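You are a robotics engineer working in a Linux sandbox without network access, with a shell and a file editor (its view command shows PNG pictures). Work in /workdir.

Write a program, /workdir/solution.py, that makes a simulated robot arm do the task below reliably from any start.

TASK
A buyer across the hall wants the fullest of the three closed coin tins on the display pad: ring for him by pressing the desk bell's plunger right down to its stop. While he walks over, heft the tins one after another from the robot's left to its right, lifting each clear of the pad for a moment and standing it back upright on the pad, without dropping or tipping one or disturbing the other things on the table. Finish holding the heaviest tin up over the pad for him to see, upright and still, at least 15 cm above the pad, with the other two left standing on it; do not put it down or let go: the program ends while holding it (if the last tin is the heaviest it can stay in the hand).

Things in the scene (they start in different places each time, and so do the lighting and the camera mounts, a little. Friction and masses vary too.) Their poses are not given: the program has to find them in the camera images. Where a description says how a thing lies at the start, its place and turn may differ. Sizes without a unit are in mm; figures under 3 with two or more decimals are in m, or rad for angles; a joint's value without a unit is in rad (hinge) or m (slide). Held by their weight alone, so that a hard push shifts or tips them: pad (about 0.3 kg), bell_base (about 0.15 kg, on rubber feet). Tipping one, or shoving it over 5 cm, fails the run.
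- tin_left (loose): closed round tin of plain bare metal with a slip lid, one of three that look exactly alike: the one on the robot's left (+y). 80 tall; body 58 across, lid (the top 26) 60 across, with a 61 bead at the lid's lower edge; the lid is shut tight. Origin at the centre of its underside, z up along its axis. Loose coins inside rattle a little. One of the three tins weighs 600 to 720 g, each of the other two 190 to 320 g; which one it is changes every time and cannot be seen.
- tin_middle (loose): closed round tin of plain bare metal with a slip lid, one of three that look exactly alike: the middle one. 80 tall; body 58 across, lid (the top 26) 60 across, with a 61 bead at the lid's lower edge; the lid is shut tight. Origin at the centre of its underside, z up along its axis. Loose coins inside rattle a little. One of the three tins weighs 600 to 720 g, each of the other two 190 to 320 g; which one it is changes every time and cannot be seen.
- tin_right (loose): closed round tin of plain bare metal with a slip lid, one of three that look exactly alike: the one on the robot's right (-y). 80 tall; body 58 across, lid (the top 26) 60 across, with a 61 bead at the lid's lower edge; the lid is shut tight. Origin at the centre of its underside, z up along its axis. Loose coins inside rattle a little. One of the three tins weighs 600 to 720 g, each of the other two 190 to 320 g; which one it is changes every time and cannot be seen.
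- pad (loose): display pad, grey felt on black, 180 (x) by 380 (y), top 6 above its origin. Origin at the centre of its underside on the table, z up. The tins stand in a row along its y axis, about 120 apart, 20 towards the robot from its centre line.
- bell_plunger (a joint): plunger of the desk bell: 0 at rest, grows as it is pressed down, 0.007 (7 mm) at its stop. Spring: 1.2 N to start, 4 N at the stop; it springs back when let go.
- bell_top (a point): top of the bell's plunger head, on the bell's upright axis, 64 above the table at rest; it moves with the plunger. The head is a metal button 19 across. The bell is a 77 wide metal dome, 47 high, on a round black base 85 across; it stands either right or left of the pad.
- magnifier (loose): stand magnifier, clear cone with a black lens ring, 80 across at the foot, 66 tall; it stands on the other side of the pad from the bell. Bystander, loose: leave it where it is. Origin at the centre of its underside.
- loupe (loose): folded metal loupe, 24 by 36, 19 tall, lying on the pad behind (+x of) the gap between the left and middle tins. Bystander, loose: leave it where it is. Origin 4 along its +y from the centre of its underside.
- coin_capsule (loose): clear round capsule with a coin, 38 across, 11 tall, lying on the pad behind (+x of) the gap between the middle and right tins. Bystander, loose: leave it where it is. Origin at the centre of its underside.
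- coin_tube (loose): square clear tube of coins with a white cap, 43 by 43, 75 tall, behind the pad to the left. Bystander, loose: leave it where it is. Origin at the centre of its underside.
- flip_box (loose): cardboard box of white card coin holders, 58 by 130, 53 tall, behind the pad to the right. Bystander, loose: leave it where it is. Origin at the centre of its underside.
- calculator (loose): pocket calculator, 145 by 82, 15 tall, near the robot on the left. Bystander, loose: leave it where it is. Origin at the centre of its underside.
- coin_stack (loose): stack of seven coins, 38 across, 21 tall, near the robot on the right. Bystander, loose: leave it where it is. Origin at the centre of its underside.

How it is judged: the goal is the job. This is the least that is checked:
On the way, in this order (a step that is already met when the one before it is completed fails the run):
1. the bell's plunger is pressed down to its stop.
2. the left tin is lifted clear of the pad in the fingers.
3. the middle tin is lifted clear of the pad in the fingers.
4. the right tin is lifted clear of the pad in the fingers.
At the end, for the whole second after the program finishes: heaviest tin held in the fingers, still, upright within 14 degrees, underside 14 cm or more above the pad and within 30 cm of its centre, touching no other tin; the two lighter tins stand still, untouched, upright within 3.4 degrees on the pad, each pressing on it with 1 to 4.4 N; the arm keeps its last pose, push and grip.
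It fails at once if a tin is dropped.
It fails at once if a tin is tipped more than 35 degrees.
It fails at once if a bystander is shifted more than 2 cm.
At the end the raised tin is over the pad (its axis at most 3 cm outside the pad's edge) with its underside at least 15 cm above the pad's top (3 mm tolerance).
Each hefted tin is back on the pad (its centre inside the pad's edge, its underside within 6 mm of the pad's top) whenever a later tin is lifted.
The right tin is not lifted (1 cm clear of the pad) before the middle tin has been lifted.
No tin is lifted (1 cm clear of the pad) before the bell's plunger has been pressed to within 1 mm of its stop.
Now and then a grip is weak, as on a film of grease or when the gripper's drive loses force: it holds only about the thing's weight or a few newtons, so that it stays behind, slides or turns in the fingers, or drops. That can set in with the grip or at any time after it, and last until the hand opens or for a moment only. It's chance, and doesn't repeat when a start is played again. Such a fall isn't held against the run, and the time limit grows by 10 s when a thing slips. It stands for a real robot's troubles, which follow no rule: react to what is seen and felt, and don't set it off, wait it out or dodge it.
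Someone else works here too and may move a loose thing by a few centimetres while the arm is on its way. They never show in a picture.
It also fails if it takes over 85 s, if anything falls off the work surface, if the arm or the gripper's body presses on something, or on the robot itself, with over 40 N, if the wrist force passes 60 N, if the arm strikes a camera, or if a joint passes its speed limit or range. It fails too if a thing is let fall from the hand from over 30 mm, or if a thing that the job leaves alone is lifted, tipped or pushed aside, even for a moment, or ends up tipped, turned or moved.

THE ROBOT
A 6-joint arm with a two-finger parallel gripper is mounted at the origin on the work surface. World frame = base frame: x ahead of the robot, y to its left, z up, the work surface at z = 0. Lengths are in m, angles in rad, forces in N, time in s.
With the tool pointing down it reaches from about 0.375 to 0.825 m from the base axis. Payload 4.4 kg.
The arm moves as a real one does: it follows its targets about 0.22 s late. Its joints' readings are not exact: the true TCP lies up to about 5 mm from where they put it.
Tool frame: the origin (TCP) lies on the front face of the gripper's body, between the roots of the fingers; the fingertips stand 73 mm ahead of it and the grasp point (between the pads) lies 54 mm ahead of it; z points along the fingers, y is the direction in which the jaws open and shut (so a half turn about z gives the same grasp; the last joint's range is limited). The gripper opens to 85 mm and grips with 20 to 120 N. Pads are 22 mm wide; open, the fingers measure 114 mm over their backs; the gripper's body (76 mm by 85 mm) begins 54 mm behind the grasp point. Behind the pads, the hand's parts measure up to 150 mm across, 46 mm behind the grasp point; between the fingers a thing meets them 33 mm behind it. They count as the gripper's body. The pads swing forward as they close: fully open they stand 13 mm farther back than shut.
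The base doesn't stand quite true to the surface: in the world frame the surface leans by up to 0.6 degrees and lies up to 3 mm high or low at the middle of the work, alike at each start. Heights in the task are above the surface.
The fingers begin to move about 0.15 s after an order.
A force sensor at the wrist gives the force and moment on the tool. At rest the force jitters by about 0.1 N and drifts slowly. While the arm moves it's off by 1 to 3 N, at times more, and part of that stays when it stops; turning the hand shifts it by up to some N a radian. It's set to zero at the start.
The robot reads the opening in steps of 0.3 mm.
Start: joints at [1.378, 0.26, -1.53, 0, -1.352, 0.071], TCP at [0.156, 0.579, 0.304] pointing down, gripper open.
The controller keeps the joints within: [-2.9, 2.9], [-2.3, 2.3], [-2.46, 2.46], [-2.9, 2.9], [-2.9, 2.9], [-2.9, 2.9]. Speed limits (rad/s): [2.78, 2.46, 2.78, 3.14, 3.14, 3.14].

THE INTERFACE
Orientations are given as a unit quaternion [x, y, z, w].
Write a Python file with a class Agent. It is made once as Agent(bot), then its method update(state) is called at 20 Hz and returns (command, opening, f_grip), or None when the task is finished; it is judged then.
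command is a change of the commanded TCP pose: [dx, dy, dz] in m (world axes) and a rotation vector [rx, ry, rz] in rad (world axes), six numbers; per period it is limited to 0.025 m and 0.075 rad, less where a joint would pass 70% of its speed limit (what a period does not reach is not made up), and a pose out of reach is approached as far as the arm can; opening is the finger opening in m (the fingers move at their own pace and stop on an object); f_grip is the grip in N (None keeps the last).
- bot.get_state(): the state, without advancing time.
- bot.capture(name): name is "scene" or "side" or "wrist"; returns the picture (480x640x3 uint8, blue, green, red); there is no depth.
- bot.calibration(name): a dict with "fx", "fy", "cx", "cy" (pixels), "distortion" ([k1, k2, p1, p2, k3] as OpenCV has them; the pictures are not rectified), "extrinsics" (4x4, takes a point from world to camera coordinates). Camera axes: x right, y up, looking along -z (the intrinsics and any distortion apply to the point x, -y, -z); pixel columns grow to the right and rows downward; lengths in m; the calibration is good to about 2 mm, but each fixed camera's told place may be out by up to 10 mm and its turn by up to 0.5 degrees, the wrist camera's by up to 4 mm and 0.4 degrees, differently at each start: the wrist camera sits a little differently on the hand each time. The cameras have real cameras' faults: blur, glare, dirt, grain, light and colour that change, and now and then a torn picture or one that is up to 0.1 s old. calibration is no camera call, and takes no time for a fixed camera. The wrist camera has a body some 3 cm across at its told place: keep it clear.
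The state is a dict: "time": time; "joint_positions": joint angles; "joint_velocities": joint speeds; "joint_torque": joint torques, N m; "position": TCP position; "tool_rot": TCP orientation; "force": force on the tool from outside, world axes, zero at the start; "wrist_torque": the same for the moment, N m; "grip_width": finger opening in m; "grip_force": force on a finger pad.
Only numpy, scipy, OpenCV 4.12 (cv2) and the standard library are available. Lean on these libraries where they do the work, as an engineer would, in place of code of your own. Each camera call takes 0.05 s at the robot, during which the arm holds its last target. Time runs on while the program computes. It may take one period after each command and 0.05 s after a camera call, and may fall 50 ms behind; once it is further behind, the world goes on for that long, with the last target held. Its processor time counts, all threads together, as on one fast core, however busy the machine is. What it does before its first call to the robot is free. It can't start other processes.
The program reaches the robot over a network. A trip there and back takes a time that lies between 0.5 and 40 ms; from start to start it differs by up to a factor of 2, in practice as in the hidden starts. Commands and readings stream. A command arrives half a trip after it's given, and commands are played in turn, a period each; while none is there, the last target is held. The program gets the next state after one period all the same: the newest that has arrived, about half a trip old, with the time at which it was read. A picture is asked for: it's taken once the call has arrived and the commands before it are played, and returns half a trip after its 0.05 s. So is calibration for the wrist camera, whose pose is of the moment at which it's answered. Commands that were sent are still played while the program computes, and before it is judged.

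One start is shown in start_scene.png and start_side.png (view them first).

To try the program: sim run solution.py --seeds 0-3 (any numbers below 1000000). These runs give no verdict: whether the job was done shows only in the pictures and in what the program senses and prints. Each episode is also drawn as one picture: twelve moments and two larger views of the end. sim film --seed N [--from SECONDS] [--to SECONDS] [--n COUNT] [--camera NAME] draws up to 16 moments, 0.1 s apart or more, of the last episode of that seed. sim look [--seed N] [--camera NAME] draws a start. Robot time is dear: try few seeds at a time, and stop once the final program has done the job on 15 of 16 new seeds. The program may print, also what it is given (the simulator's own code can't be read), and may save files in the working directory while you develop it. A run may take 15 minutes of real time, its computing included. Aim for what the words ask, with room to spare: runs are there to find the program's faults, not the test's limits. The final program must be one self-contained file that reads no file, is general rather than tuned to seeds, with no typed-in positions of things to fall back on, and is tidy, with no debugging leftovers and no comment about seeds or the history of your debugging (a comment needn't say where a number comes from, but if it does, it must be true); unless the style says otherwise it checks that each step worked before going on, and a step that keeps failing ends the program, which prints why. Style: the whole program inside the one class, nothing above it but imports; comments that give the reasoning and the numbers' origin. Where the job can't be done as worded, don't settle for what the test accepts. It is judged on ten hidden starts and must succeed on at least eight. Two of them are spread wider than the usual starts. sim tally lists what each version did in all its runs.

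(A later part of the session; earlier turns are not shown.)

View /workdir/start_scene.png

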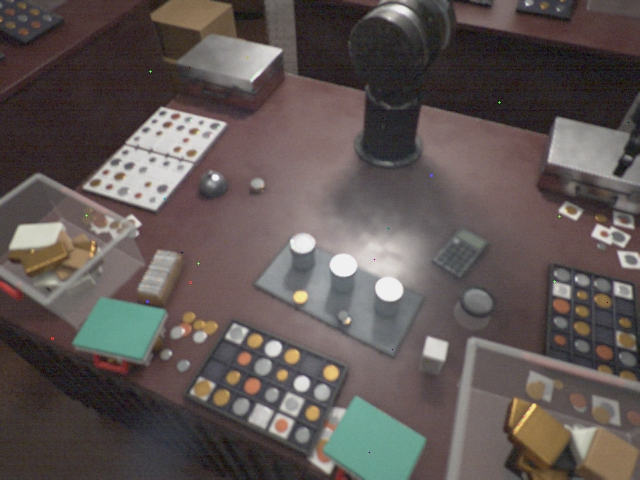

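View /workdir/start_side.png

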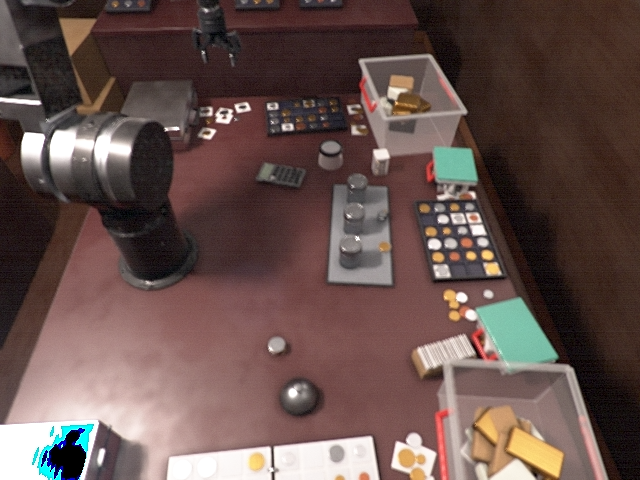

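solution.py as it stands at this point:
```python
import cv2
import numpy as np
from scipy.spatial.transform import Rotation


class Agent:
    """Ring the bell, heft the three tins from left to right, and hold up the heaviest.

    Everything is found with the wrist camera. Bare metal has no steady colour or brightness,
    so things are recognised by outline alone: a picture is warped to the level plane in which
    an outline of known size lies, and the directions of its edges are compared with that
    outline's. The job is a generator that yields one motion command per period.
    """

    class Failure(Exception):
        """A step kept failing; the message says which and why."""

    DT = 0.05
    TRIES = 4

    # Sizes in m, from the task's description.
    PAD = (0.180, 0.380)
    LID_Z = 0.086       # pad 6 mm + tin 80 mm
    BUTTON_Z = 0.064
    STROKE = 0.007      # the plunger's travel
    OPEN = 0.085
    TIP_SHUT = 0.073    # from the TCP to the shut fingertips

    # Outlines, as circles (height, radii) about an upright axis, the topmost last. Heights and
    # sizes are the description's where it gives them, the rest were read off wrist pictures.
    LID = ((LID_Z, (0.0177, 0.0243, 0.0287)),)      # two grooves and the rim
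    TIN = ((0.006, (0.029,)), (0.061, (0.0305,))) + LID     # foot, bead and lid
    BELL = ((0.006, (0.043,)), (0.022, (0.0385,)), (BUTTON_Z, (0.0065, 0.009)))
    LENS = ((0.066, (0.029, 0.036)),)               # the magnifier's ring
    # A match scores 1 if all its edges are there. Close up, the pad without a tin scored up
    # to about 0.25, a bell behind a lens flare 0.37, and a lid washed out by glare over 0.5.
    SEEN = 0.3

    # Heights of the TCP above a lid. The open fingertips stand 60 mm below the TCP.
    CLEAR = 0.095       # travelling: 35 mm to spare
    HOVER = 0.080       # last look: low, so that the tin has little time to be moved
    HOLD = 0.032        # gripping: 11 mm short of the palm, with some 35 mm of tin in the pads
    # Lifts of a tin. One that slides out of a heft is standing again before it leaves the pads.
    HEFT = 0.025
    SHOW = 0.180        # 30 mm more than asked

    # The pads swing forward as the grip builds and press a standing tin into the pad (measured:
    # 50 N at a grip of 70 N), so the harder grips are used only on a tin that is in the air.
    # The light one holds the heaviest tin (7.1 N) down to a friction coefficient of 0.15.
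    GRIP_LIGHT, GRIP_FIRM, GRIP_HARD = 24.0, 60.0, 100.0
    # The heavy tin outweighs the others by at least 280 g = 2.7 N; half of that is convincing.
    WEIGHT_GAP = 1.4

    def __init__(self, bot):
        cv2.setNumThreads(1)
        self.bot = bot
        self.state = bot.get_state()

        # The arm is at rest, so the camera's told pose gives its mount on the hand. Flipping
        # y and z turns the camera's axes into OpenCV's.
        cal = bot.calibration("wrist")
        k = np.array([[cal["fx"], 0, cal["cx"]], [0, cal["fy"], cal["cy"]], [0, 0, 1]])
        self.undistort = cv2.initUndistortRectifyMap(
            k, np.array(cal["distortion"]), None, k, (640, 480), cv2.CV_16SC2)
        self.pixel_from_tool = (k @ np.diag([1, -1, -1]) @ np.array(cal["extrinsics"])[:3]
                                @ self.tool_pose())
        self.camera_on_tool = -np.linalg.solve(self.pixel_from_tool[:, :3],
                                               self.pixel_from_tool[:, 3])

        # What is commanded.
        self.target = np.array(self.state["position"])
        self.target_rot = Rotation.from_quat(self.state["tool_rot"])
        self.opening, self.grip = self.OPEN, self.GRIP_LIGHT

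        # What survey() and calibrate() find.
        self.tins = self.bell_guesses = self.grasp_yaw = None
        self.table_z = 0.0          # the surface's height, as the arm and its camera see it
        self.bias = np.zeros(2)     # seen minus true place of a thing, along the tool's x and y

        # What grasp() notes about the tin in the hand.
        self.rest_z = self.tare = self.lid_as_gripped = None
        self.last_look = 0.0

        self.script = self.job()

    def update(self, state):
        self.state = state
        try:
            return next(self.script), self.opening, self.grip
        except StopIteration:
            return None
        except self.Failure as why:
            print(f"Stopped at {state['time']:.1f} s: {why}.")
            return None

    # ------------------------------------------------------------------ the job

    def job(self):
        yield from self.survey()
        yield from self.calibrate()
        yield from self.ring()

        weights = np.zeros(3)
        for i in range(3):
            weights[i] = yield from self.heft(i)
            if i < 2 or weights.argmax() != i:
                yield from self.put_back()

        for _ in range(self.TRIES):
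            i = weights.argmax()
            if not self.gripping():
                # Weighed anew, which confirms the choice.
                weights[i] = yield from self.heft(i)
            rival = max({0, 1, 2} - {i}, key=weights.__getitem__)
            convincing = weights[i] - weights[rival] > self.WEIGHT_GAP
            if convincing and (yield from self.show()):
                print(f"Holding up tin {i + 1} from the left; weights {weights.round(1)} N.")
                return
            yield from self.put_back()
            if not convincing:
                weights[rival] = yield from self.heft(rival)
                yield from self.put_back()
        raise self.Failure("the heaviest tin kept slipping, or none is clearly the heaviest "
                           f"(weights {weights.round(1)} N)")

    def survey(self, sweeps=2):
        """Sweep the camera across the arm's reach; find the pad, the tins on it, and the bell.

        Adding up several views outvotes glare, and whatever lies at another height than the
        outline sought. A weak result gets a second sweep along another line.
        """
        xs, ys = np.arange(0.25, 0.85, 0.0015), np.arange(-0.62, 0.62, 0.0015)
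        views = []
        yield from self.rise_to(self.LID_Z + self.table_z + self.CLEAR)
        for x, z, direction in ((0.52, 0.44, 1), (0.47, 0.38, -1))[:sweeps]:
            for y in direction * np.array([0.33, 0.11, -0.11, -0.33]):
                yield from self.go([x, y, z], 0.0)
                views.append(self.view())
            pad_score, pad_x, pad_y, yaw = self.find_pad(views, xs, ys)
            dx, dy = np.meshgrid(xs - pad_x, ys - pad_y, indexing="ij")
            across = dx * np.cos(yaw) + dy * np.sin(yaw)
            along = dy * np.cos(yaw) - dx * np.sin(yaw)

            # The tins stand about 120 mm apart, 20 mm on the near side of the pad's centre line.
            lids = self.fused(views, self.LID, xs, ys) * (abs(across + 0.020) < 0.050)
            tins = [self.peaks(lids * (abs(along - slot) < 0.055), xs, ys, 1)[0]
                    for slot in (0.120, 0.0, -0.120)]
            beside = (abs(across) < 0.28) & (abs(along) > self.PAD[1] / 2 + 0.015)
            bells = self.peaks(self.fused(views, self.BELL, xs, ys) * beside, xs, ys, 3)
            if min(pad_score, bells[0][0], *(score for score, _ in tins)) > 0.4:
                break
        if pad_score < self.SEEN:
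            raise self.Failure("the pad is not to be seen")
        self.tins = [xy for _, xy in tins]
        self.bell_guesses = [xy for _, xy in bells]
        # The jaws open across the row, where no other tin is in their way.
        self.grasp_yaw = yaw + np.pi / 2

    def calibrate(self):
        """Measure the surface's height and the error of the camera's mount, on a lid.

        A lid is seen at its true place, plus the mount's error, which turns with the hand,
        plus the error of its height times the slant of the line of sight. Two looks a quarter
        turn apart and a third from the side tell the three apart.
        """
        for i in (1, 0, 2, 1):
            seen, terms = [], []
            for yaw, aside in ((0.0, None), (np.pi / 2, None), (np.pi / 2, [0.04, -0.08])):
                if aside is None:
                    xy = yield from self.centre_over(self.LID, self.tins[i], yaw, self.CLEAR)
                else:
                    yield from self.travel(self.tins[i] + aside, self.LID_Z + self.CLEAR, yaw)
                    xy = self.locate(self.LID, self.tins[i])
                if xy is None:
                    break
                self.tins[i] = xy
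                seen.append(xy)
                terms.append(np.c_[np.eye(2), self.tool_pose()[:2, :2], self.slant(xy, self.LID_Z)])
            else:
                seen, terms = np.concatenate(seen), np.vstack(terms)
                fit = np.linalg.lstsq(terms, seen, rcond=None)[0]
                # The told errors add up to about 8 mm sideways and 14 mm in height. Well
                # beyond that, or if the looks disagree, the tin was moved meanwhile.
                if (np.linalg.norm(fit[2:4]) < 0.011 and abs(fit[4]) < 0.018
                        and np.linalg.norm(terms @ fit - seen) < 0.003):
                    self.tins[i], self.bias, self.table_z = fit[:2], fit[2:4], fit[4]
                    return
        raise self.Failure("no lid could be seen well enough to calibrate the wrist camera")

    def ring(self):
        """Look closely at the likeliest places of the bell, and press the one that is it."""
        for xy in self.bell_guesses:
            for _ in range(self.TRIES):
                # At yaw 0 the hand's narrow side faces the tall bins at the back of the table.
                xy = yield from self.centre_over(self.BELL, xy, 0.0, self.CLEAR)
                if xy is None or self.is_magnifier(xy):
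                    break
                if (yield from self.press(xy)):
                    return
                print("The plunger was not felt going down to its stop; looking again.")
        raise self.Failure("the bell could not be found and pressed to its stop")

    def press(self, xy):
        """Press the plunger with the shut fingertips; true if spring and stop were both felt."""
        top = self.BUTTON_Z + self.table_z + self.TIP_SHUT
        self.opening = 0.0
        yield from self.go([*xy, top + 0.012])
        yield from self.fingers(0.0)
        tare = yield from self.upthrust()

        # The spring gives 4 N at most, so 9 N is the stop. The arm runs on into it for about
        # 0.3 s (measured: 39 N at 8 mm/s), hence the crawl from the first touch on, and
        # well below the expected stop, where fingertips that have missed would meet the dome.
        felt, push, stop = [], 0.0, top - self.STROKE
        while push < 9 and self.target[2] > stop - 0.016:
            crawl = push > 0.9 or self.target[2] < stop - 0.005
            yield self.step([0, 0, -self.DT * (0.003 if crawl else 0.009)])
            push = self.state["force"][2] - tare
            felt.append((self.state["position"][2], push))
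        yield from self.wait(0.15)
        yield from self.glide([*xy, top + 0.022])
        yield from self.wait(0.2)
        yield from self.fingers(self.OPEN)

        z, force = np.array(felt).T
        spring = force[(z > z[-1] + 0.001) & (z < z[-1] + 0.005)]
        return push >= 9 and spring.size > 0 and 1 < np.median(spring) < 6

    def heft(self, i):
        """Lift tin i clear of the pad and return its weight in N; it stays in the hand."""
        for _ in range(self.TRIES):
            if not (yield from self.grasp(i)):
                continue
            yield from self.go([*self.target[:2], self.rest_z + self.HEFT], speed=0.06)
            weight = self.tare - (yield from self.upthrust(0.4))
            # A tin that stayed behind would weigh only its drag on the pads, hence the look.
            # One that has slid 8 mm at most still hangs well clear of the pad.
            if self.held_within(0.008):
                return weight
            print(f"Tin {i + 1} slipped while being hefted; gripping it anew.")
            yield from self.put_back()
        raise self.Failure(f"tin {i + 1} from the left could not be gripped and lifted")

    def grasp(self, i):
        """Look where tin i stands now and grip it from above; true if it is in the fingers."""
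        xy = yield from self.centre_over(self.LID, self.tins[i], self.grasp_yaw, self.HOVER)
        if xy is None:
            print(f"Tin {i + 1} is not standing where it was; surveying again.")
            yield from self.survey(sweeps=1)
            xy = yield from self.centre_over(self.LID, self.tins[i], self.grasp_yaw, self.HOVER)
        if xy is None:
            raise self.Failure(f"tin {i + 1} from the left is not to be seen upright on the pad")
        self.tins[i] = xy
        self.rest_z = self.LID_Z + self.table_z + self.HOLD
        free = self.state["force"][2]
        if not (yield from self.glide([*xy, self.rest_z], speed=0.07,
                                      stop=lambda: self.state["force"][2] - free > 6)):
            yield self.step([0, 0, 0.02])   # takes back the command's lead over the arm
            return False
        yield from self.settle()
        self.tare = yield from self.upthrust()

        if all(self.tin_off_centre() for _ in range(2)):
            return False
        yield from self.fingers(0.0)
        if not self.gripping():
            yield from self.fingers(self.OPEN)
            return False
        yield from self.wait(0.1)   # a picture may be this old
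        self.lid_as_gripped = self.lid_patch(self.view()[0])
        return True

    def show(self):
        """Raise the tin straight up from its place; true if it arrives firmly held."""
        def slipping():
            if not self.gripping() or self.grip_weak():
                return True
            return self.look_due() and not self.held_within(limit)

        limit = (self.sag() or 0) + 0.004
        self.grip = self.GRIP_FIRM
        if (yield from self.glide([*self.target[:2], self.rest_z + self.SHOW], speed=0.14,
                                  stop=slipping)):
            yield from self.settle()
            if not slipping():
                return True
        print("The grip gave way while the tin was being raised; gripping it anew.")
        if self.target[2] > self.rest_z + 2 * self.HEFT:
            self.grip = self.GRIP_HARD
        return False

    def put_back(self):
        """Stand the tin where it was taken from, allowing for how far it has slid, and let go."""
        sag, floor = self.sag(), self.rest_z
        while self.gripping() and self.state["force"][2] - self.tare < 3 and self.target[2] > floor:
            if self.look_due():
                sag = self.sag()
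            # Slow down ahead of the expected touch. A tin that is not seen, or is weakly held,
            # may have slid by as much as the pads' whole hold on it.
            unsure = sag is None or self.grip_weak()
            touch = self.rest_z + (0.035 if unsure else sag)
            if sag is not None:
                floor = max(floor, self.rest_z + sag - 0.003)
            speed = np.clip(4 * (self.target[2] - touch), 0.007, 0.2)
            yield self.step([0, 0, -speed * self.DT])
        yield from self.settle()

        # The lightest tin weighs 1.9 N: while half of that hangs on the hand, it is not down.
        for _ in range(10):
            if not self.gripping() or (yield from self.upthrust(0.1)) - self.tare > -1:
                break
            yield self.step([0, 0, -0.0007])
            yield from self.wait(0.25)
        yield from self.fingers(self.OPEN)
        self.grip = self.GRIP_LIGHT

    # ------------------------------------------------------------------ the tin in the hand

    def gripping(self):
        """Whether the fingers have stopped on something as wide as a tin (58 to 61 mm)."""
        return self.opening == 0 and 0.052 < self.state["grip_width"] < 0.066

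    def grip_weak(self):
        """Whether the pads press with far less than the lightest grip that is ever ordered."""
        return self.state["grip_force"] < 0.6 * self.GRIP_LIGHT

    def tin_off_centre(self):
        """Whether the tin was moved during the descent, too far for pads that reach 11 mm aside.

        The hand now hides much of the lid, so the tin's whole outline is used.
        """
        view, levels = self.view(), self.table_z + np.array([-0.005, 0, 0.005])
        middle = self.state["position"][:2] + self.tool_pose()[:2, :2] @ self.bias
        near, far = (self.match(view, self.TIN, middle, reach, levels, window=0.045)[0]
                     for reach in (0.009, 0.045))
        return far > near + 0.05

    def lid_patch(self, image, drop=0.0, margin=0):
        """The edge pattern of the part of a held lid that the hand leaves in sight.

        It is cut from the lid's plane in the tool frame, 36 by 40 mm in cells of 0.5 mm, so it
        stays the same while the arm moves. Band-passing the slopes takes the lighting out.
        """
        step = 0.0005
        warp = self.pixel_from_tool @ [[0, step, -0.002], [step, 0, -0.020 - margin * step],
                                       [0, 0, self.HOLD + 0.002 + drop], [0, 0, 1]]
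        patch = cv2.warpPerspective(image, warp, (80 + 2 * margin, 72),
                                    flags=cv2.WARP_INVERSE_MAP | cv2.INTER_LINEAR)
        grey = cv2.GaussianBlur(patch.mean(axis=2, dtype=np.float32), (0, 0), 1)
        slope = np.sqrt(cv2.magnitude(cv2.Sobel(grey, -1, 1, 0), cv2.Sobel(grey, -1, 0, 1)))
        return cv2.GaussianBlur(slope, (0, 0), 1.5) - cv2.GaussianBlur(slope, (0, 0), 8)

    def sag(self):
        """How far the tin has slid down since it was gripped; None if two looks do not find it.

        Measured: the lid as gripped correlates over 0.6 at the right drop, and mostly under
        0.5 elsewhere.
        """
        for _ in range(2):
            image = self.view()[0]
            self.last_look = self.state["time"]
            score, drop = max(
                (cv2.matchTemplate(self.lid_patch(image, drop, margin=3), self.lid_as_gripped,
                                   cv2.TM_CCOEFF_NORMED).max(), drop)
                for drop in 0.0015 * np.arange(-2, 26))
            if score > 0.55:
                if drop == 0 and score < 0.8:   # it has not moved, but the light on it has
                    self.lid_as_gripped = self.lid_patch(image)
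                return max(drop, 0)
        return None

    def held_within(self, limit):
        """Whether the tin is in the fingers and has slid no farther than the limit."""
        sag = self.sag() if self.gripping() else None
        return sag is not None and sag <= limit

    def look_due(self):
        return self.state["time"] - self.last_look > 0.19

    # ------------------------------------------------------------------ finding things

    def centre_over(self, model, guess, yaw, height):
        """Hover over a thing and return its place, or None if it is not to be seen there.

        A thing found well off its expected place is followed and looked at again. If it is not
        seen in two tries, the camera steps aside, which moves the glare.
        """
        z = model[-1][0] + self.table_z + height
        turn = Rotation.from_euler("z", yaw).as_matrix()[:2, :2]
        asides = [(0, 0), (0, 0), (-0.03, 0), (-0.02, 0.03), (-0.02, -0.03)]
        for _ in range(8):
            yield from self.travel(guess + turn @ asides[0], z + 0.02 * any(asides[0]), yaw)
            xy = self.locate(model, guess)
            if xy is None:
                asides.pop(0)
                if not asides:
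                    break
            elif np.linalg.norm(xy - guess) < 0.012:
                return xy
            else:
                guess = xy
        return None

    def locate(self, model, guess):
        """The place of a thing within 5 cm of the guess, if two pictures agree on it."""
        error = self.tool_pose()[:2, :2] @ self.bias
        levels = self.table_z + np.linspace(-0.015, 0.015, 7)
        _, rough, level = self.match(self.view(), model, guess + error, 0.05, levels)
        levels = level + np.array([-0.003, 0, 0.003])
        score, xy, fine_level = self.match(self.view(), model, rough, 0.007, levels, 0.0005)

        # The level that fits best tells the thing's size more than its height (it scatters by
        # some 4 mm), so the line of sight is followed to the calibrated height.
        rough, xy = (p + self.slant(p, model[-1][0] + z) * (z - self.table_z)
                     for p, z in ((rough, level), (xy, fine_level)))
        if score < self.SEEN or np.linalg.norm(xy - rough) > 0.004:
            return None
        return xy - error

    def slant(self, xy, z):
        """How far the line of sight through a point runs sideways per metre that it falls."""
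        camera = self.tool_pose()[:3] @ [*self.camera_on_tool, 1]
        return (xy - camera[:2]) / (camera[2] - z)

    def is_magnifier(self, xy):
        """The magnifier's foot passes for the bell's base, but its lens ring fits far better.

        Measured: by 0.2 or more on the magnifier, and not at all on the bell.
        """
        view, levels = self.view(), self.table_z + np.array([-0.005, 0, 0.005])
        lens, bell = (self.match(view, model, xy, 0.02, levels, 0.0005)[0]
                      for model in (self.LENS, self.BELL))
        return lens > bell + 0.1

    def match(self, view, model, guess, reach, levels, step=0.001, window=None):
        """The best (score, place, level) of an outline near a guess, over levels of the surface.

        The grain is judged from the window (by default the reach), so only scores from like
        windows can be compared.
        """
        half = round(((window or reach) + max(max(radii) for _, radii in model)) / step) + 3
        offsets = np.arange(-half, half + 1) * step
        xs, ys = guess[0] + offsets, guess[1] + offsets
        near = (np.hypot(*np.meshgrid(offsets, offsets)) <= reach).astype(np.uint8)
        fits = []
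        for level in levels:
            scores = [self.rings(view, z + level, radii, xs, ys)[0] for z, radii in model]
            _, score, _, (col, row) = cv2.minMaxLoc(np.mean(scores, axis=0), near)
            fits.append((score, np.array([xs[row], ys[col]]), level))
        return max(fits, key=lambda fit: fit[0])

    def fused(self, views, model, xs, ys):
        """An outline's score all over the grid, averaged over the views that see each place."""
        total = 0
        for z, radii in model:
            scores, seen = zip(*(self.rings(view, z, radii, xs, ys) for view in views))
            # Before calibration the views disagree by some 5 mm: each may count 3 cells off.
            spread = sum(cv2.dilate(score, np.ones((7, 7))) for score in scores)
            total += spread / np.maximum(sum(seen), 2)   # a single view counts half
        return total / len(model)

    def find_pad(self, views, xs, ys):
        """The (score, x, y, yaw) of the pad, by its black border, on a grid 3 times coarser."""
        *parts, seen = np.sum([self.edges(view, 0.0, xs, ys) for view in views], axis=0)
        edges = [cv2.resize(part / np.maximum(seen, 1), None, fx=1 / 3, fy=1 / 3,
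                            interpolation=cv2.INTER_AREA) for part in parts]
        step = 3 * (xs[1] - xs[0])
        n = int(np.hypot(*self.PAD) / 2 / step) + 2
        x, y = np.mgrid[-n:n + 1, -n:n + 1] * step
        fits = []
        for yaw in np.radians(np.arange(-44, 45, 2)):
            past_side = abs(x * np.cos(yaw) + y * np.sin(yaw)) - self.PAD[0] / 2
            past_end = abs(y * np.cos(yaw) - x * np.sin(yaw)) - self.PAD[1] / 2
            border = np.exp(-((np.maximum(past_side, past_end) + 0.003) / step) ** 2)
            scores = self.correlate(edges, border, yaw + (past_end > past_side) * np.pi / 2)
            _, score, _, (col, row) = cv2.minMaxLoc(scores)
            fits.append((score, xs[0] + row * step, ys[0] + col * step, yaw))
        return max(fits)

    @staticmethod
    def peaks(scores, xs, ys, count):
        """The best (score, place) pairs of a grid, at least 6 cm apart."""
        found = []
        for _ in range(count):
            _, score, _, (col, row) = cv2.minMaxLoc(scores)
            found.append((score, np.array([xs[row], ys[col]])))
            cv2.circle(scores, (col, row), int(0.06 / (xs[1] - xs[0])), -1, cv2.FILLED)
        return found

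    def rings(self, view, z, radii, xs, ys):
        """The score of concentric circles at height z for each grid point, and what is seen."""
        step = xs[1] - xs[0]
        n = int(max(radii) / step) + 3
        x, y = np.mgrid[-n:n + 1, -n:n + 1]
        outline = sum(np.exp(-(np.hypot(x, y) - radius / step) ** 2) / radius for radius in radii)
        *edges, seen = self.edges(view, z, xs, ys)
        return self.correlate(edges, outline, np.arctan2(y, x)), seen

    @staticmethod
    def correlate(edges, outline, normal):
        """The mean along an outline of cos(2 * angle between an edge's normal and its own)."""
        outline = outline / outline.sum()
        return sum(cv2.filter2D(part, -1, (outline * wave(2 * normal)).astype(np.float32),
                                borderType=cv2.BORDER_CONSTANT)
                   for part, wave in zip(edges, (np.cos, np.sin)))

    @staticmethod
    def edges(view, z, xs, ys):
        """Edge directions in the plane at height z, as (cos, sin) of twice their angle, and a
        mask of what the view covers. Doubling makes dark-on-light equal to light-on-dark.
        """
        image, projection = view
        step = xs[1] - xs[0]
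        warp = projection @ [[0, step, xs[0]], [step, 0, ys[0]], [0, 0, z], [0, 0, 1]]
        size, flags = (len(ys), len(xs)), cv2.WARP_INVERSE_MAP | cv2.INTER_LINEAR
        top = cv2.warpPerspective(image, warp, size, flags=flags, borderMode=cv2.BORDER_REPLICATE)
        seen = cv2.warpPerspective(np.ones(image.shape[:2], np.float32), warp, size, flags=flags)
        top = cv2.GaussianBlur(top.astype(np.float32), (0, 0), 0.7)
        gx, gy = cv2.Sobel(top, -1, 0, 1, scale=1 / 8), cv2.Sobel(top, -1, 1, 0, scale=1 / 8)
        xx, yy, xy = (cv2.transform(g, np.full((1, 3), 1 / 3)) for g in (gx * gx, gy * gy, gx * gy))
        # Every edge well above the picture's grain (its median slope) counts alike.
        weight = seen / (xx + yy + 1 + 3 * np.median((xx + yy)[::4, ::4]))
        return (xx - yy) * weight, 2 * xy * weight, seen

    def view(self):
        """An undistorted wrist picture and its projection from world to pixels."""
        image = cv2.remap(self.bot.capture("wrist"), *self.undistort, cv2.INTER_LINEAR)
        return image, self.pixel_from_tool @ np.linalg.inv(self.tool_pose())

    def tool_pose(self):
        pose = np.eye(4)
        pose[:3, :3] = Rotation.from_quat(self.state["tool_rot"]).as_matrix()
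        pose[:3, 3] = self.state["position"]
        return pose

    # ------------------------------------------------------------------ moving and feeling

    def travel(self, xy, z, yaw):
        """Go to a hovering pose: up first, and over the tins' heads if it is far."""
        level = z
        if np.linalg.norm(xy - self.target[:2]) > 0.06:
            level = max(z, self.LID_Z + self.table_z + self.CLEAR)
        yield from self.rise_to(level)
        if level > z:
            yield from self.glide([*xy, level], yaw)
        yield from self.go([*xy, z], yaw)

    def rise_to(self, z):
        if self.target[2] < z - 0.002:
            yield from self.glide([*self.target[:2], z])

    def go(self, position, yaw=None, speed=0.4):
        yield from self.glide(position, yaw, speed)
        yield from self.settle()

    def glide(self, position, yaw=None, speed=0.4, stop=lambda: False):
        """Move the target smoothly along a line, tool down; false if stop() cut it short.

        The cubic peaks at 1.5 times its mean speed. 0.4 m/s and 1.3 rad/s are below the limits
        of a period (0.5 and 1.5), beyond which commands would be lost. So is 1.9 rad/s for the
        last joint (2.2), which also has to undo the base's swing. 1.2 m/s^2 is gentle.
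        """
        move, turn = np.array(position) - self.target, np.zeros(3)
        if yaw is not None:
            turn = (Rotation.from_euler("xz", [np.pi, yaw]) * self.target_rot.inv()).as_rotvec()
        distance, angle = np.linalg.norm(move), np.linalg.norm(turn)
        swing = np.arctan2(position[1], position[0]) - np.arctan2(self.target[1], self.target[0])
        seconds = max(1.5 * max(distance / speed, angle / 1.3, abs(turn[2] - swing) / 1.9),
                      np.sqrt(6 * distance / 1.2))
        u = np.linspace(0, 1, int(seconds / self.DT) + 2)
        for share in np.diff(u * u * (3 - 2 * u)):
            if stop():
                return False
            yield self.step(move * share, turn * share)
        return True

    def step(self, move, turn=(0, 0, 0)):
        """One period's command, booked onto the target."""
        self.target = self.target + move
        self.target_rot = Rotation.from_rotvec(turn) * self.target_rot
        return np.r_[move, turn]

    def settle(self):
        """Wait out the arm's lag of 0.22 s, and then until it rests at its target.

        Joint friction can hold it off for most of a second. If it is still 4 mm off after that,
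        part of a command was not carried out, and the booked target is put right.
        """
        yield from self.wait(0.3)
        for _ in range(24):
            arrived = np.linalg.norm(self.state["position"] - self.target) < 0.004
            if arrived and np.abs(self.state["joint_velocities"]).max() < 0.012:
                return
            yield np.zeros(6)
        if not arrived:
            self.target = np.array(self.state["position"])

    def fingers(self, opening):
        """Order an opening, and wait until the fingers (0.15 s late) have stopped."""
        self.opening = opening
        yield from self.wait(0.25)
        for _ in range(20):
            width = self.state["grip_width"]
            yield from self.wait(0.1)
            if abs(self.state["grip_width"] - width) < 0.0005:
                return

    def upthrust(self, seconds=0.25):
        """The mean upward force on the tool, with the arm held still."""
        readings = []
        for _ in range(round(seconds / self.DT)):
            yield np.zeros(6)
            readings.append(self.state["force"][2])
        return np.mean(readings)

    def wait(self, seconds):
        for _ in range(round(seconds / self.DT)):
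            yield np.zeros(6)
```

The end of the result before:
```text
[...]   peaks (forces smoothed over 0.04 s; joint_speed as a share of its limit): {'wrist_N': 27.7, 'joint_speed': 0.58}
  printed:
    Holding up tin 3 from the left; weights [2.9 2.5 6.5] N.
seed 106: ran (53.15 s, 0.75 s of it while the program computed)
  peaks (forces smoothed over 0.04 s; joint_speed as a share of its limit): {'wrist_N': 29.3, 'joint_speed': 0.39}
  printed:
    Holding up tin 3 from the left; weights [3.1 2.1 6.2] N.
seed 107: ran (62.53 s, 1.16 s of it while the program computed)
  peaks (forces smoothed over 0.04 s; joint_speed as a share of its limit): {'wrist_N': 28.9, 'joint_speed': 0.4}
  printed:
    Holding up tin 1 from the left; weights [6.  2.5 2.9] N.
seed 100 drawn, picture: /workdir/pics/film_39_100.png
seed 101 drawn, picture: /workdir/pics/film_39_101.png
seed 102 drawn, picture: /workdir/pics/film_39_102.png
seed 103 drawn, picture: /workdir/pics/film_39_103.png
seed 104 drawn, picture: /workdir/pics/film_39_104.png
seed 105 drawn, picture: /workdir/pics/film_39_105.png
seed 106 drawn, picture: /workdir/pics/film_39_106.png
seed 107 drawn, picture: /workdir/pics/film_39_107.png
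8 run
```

```bash
cd /workdir; cp solution.py before.py; python3 - <<'E'
exec(open('ed.py').read())
rep("""the topmost last. Heights and
    # sizes are the description's where it gives them, the rest were read off wrist pictures.""","""the topmost last. They are the
    # description's sizes, adjusted and added to from where the edges show in wrist pictures.""")
save()
import ast;print('same code:',ast.dump(ast.parse(s))==ast.dump(ast.parse(open('before.py').read())))
E
sim run solution.py --seeds 108-115; python3 - <<'E'
import cv2,glob,numpy as np
for k,r in enumerate((range(100,108),range(108,116))):
    T=[cv2.resize(cv2.imread(glob.glob(f'/workdir/pics/film_*_{s}.png')[0])[675:],None,fx=.8,fy=.8) for s in r]
    cv2.imwrite(f'/workdir/m{k+1}.png',np.vstack([np.hstack(T[i:i+2]) for i in range(0,8,2)]))
E
```

View /workdir/m1.png

View /workdir/m2.png

```text
same code: True
seed 108: ran (54.93 s, 1.2 s of it while the program computed)
  peaks (forces smoothed over 0.04 s; joint_speed as a share of its limit): {'wrist_N': 24.4, 'joint_speed': 0.39}
  printed:
    Holding up tin 3 from the left; weights [2.5 2.9 6.6] N.
seed 109: ran (65.36 s, 1.27 s of it while the program computed)
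  peaks (forces smoothed over 0.04 s; joint_speed as a share of its limit): {'wrist_N': 27.13, 'joint_speed': 0.4}
  printed:
    Holding up tin 1 from the left; weights [6.6 2.6 2.2] N.
seed 110: ran (56.11 s, 1.03 s of it while the program computed)
  peaks (forces smoothed over 0.04 s; joint_speed as a share of its limit): {'wrist_N': 29.71, 'joint_speed': 0.59}
  printed:
    Holding up tin 3 from the left; weights [2.2 3.1 6.7] N.
seed 111: ran (64.73 s, 0.69 s of it while the program computed)
  peaks (forces smoothed over 0.04 s; joint_speed as a share of its limit): {'wrist_N': 30.81, 'joint_speed': 0.39}
  printed:
    Holding up tin 1 from the left; weights [6.3 2.7 2.4] N.
seed 112: ran (71.63 s, 0.82 s of it while the program computed)
  peaks (forces smoothed over 0.04 s; joint_speed as a share of its limit): {'wrist_N': 31.94, 'joint_speed': 0.58}
  printed:
    Tin 1 slipped while being hefted; gripping it anew.
    Holding up tin 1 from the left; weights [6.9 3.  2.5] N.
seed 113: ran (63.73 s, 0.81 s of it while the program computed)
  peaks (forces smoothed over 0.04 s; joint_speed as a share of its limit): {'wrist_N': 25.81, 'joint_speed': 0.57}
  printed:
    Holding up tin 2 from the left; weights [2.7 6.9 2.3] N.
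seed 114: ran (65.79 s, 0.87 s of it while the program computed)
  peaks (forces smoothed over 0.04 s; joint_speed as a share of its limit): {'wrist_N': 35.6, 'joint_speed': 0.59}
  printed:
    Holding up tin 1 from the left; weights [6.2 2.9 2.3] N.
seed 115: ran (65.06 s, 0.76 s of it while the program computed)
  peaks (forces smoothed over 0.04 s; joint_speed as a share of its limit): {'wrist_N': 29.36, 'joint_speed': 0.4}
  printed:
    Holding up tin 1 from the left; weights [6.9 3.2 2.3] N.
seed 108 drawn, picture: /workdir/pics/film_47_108.png
seed 109 drawn, picture: /workdir/pics/film_47_109.png
seed 110 drawn, picture: /workdir/pics/film_47_110.png
seed 111 drawn, picture: /workdir/pics/film_47_111.png
seed 112 drawn, picture: /workdir/pics/film_47_112.png
seed 113 drawn, picture: /workdir/pics/film_47_113.png
seed 114 drawn, picture: /workdir/pics/film_47_114.png
seed 115 drawn, picture: /workdir/pics/film_47_115.png
8 run
```

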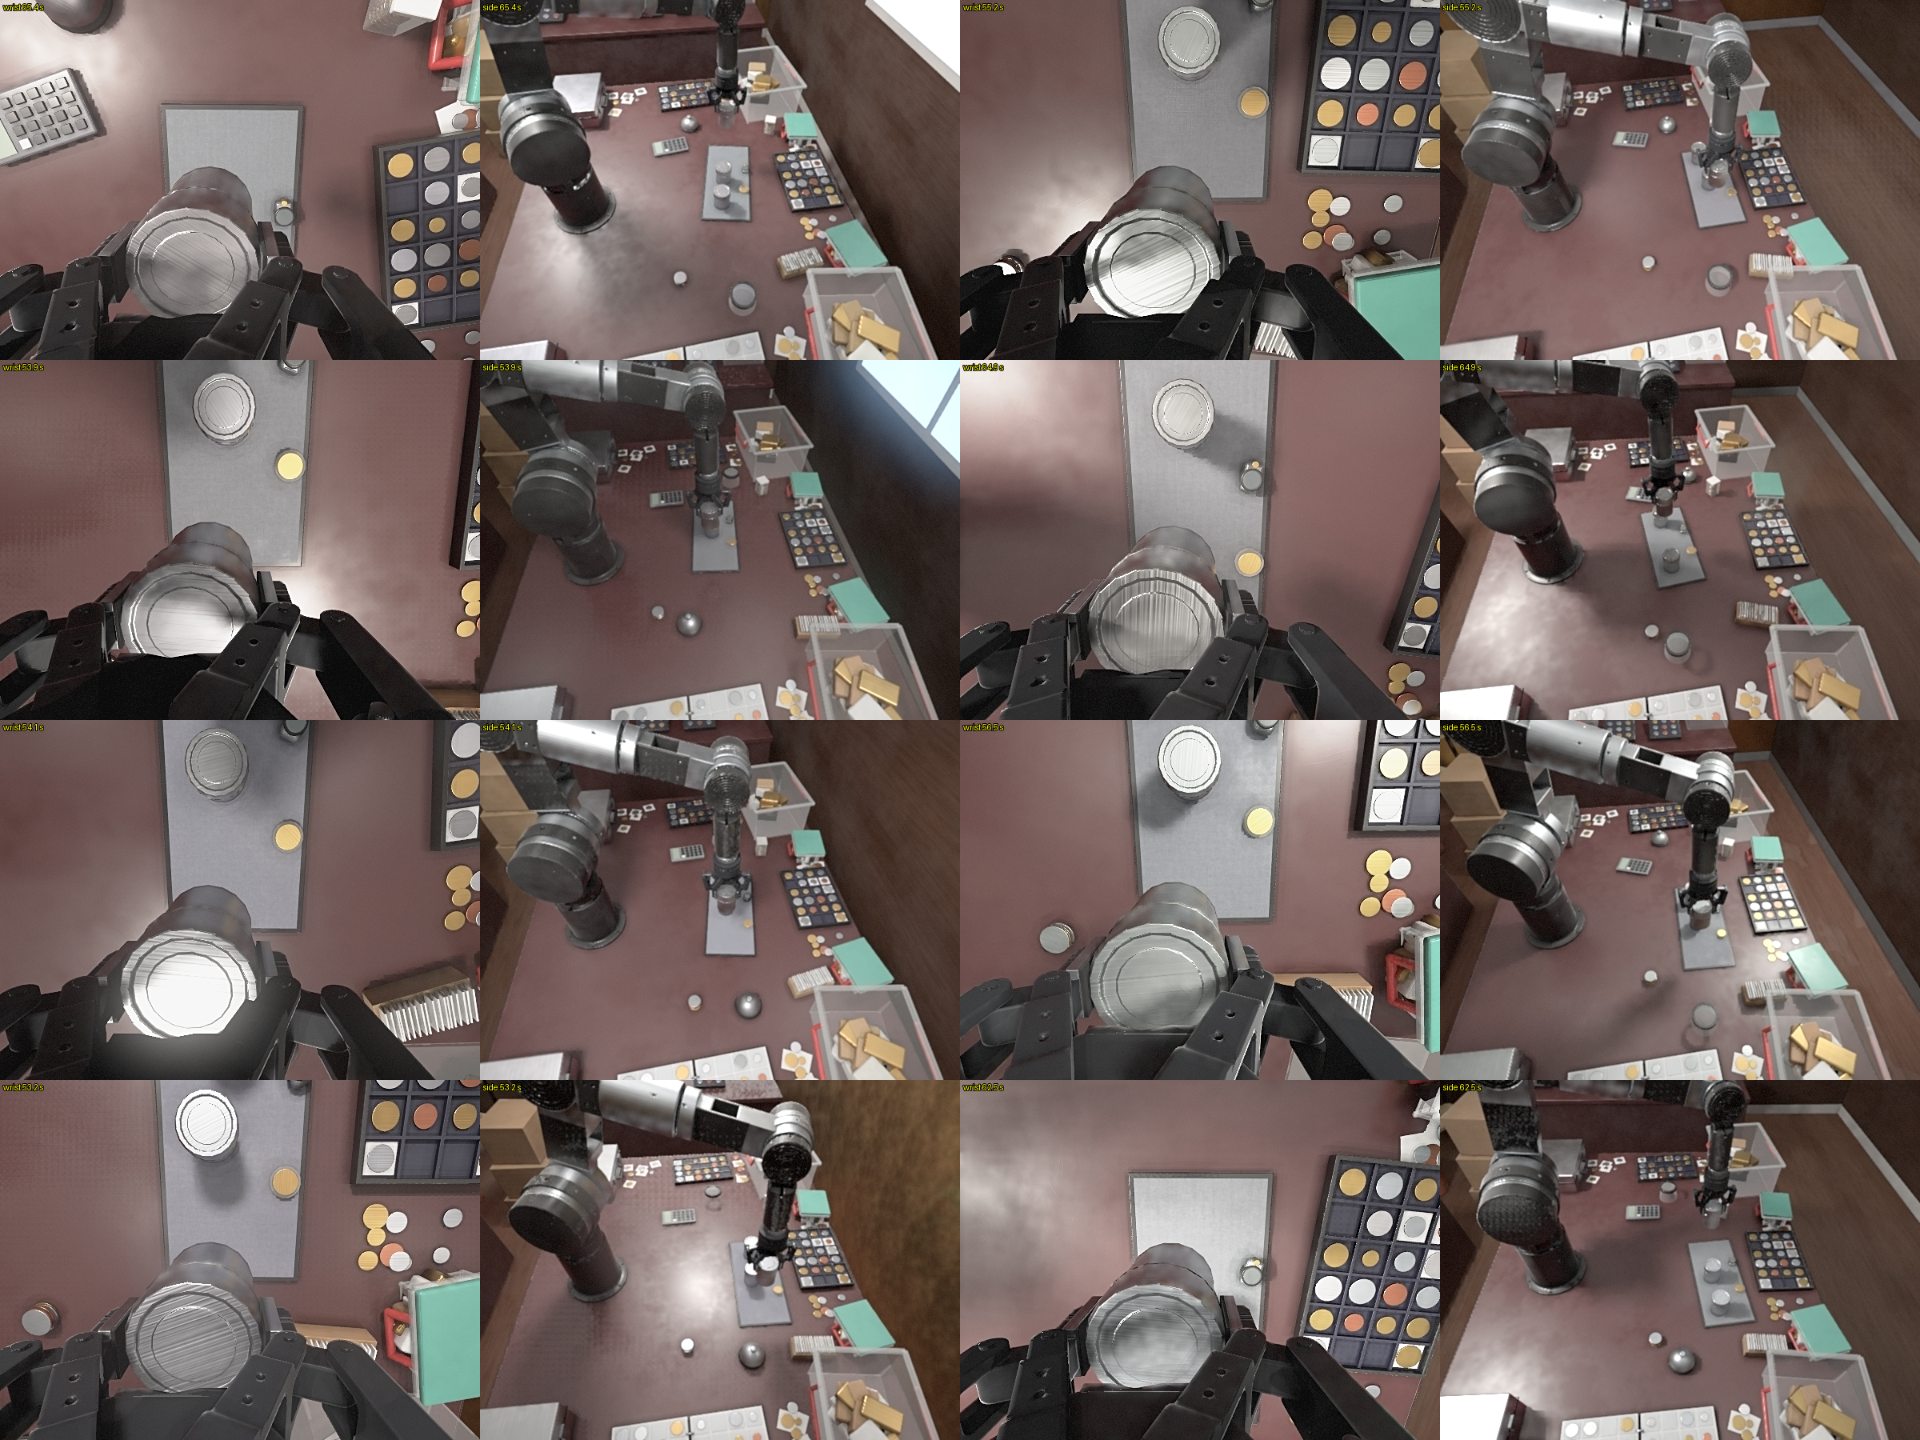

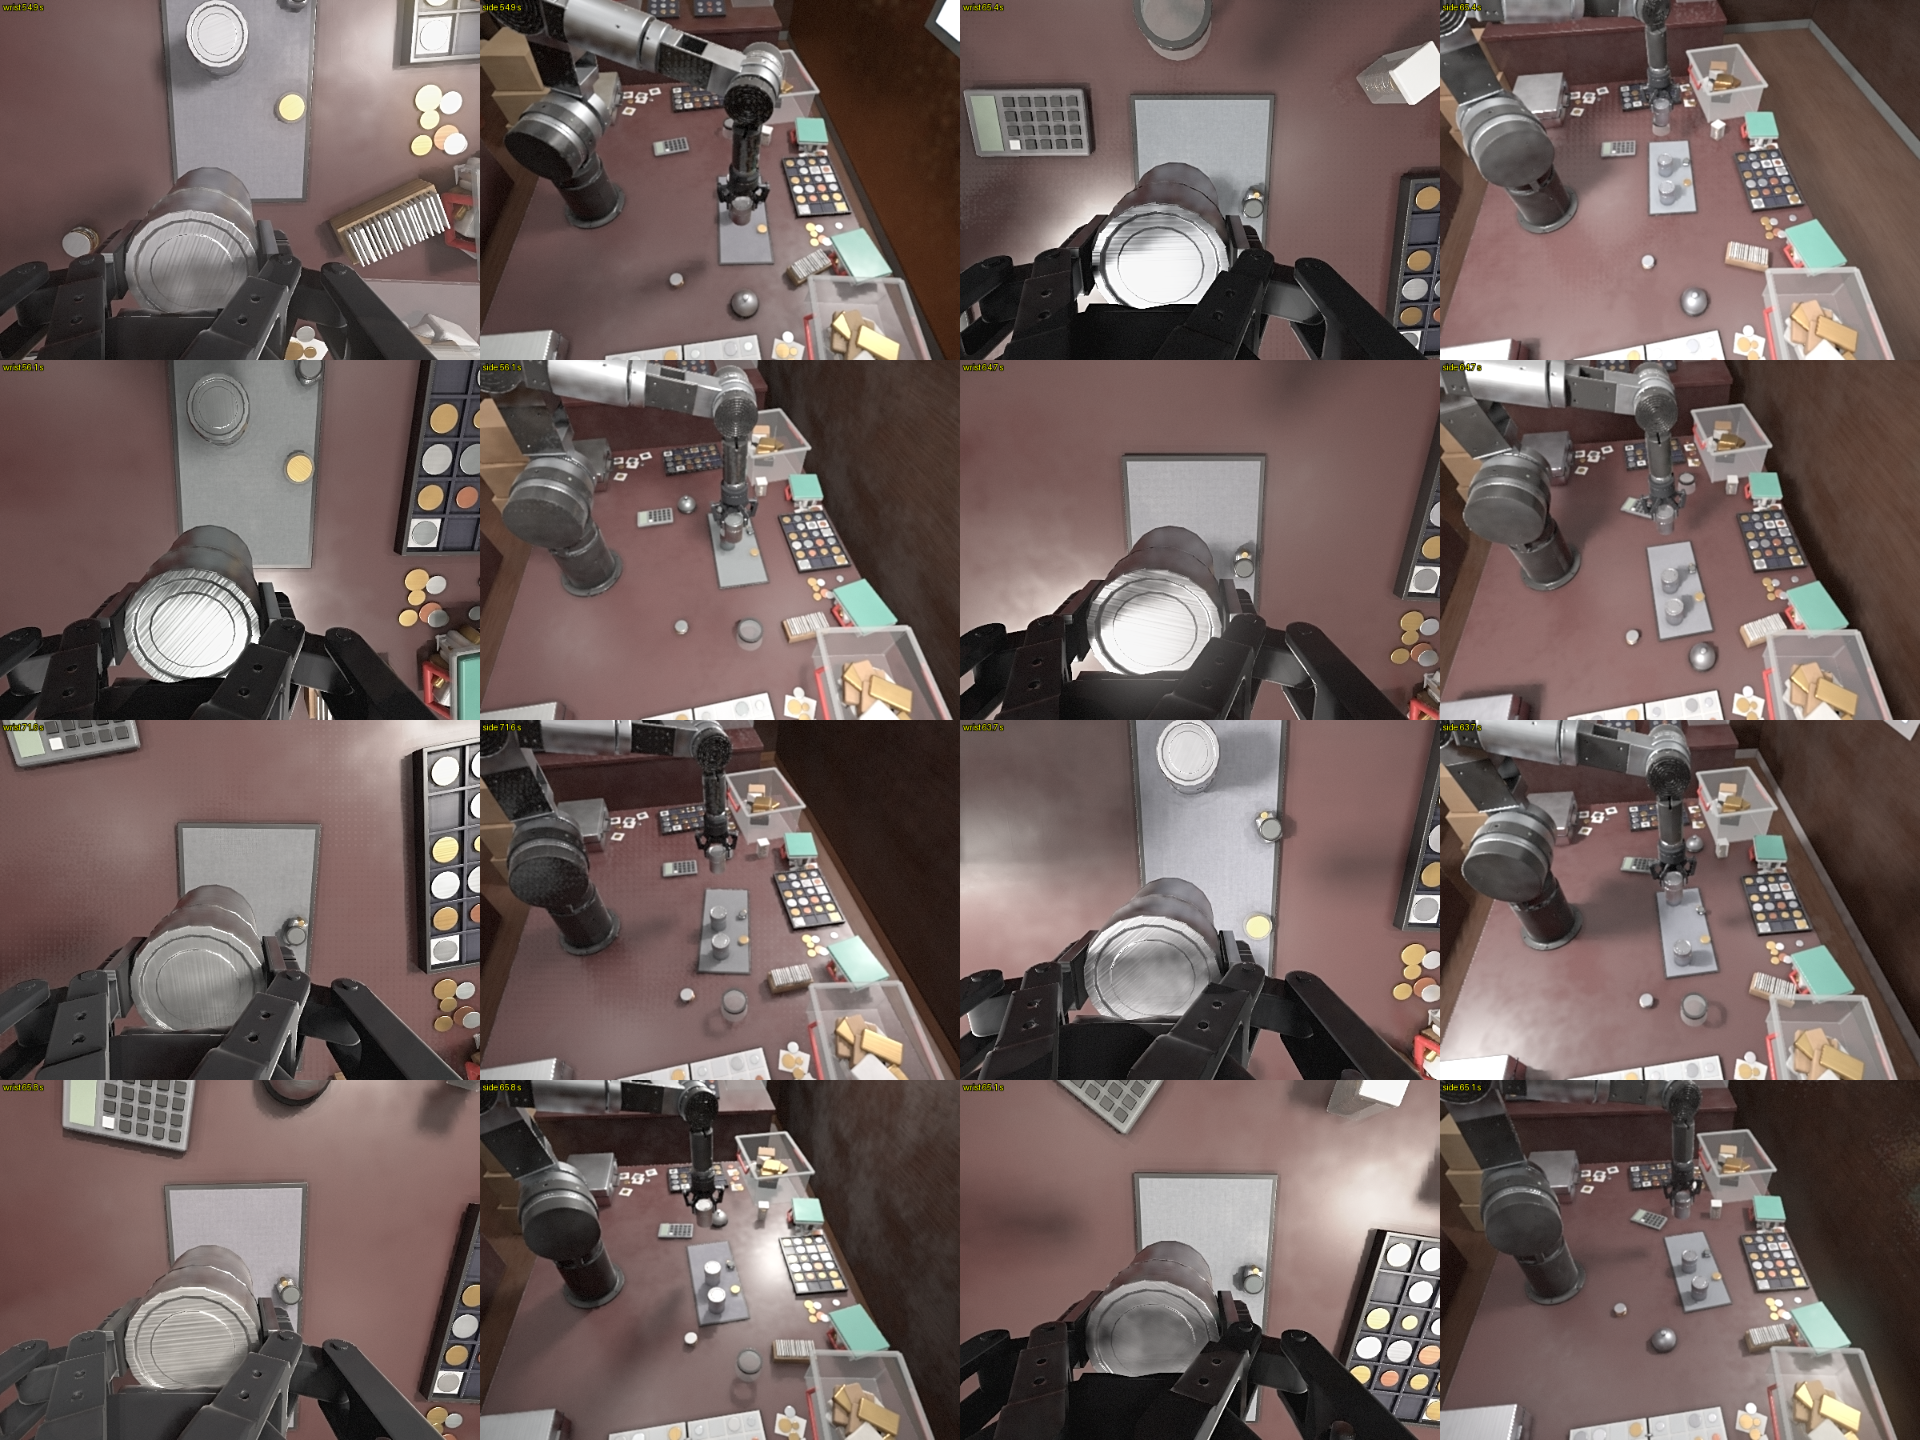

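```bash
cd /workdir; sim tally; rm -rf data __pycache__ t[0-9].py probe*.py dev.py test_faults.py before.py wrap.txt inj.txt ed.py ev.py lg.py vw.py vis.py m[1-4].png; ls; grep -niE "seed|debug|open\(|pickle" solution.py; wc -l solution.py
```

```text
version 1, probe0.py: 1 runs, on seeds 0; peak wrist force 0 N, highest fall 0 mm, largest shift of a thing to be left alone 0 mm
version 2, probe1.py: 6 runs, on seeds 0-5; peak wrist force 1 N, highest fall 0 mm, largest shift of a thing to be left alone 0 mm
version 3, dev.py: 2 runs, on seeds 0-1; peak wrist force 51 N, highest fall 0 mm, largest shift of a thing to be left alone 185 mm
version 4, dev.py: 4 runs, on seeds 2-5; peak wrist force 32 N, highest fall 1 mm, largest shift of a thing to be left alone 180 mm
version 5, dev.py: 4 runs, on seeds 4,6-8; peak wrist force 32 N, highest fall 1 mm, largest shift of a thing to be left alone 180 mm
version 6, dev.py: 4 runs, on seeds 4,7-9; peak wrist force 32 N, highest fall 0 mm, largest shift of a thing to be left alone 180 mm
version 7, dev.py: 8 runs, on seeds 10-17; peak wrist force 34 N, highest fall 0 mm, largest shift of a thing to be left alone 181 mm
version 8, test_faults.py: 2 runs, on seeds 11,13; peak wrist force 31 N, highest fall 106 mm, largest shift of a thing to be left alone 41 mm
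version 9, solution.py: 8 runs, on seeds 100-107; peak wrist force 29 N, highest fall 1 mm, largest shift of a thing to be left alone 180 mm
version 10, solution.py as it stands: 8 runs, on seeds 108-115; peak wrist force 36 N, highest fall 0 mm, largest shift of a thing to be left alone 180 mm
pics
solution.py
start_scene.png
start_side.png
618 solution.py
```

```bash
cd /workdir; python3 - <<'E'
import cv2,glob,numpy as np
T=[]
for s in range(100,116):
    f=cv2.imread(glob.glob(f'pics/film_*_{s}.png')[0])
    a,b=(cv2.cvtColor(x,cv2.COLOR_BGR2GRAY).astype('f') for x in (f[:225,:300],f[450:675,900:1200]))
    b*=np.median(a)/np.median(b)
    T.append(cv2.resize(np.clip(np.dstack([b,b,a]),0,255).astype('uint8')[50:200,40:270],None,fx=2.1,fy=2.1,interpolation=cv2.INTER_CUBIC))
cv2.imwrite('pics/first_vs_last.png',np.vstack([np.hstack(T[i:i+4]) for i in range(0,16,4)]))
E
```

View /workdir/pics/first_vs_last.png

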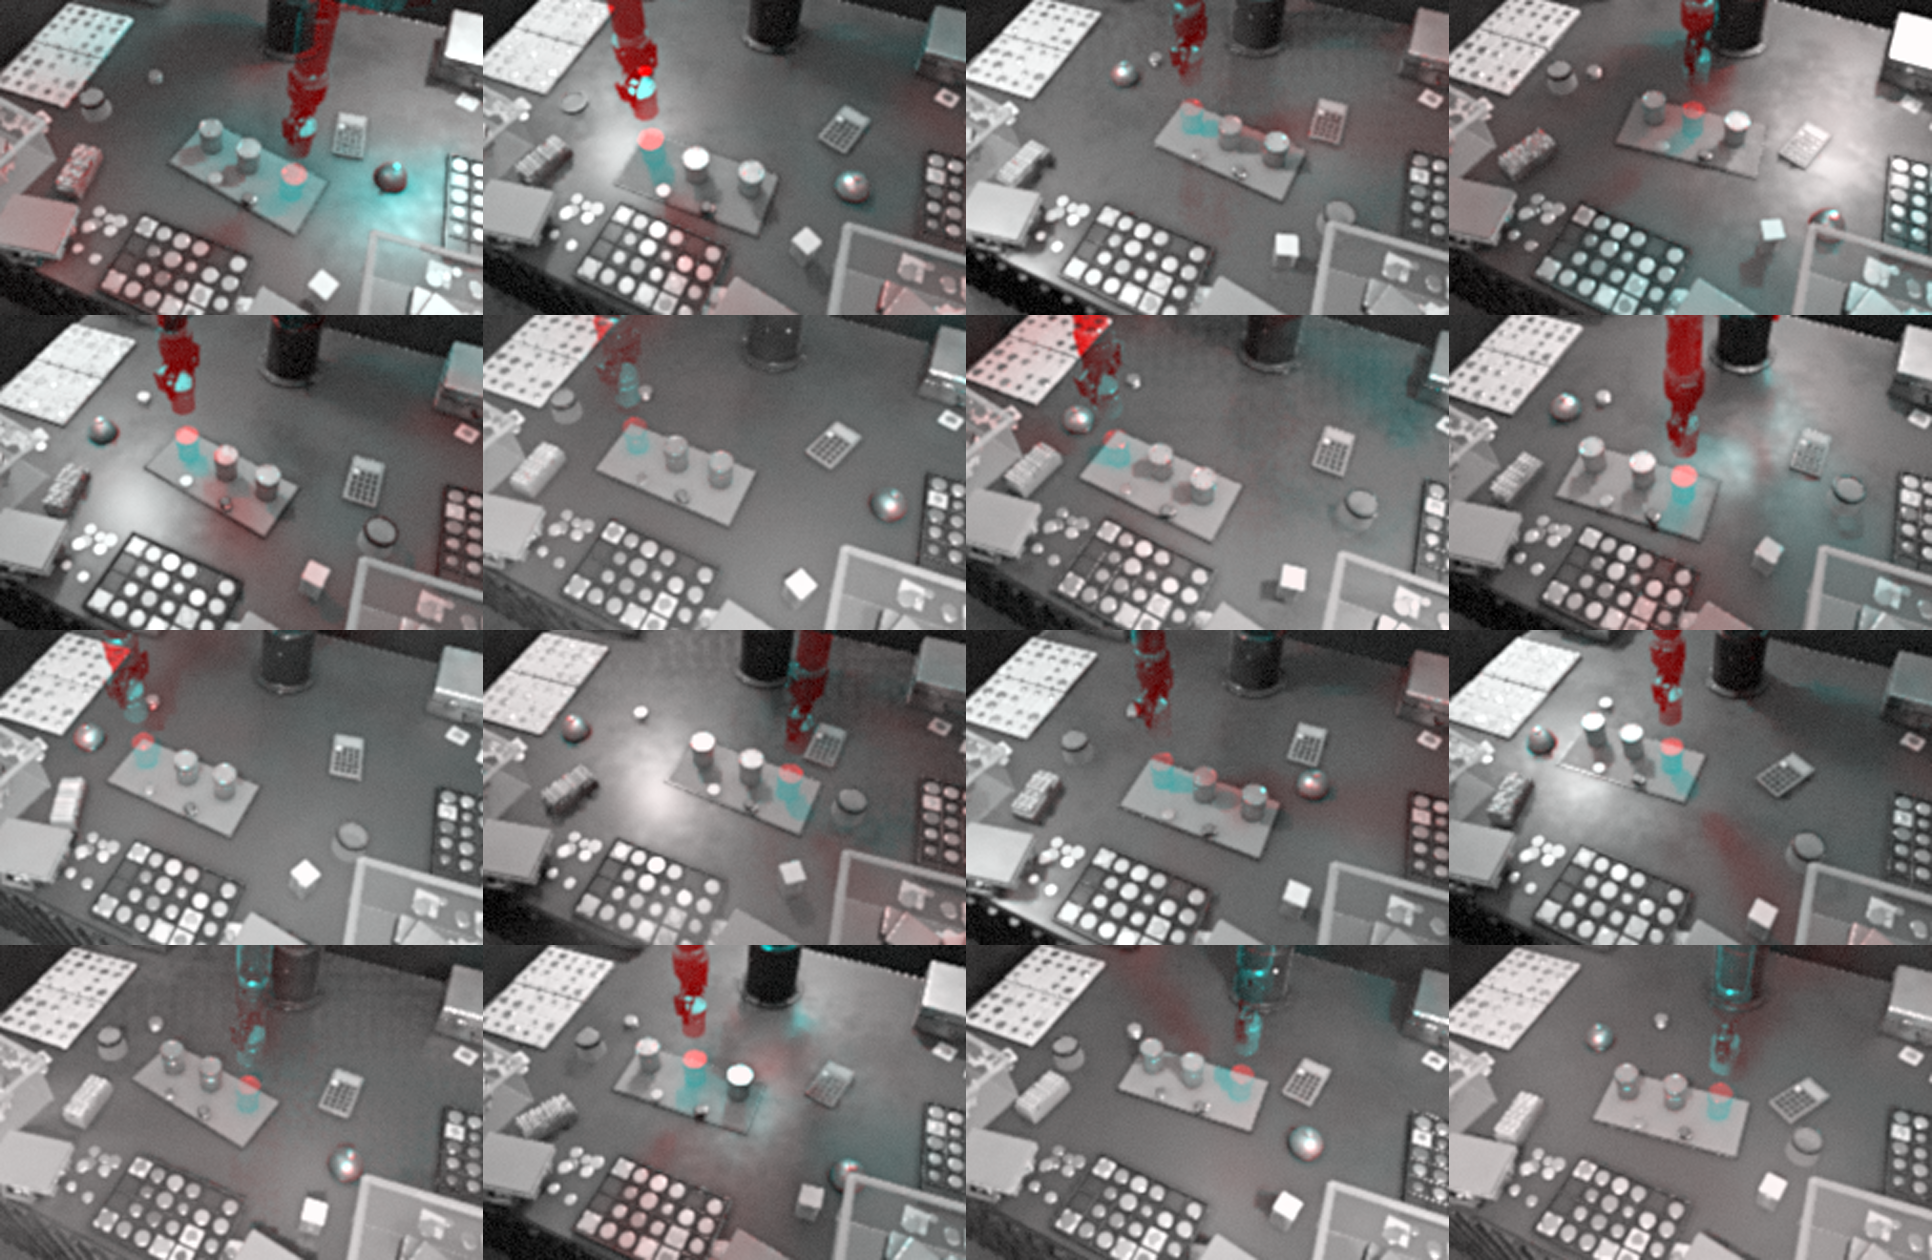

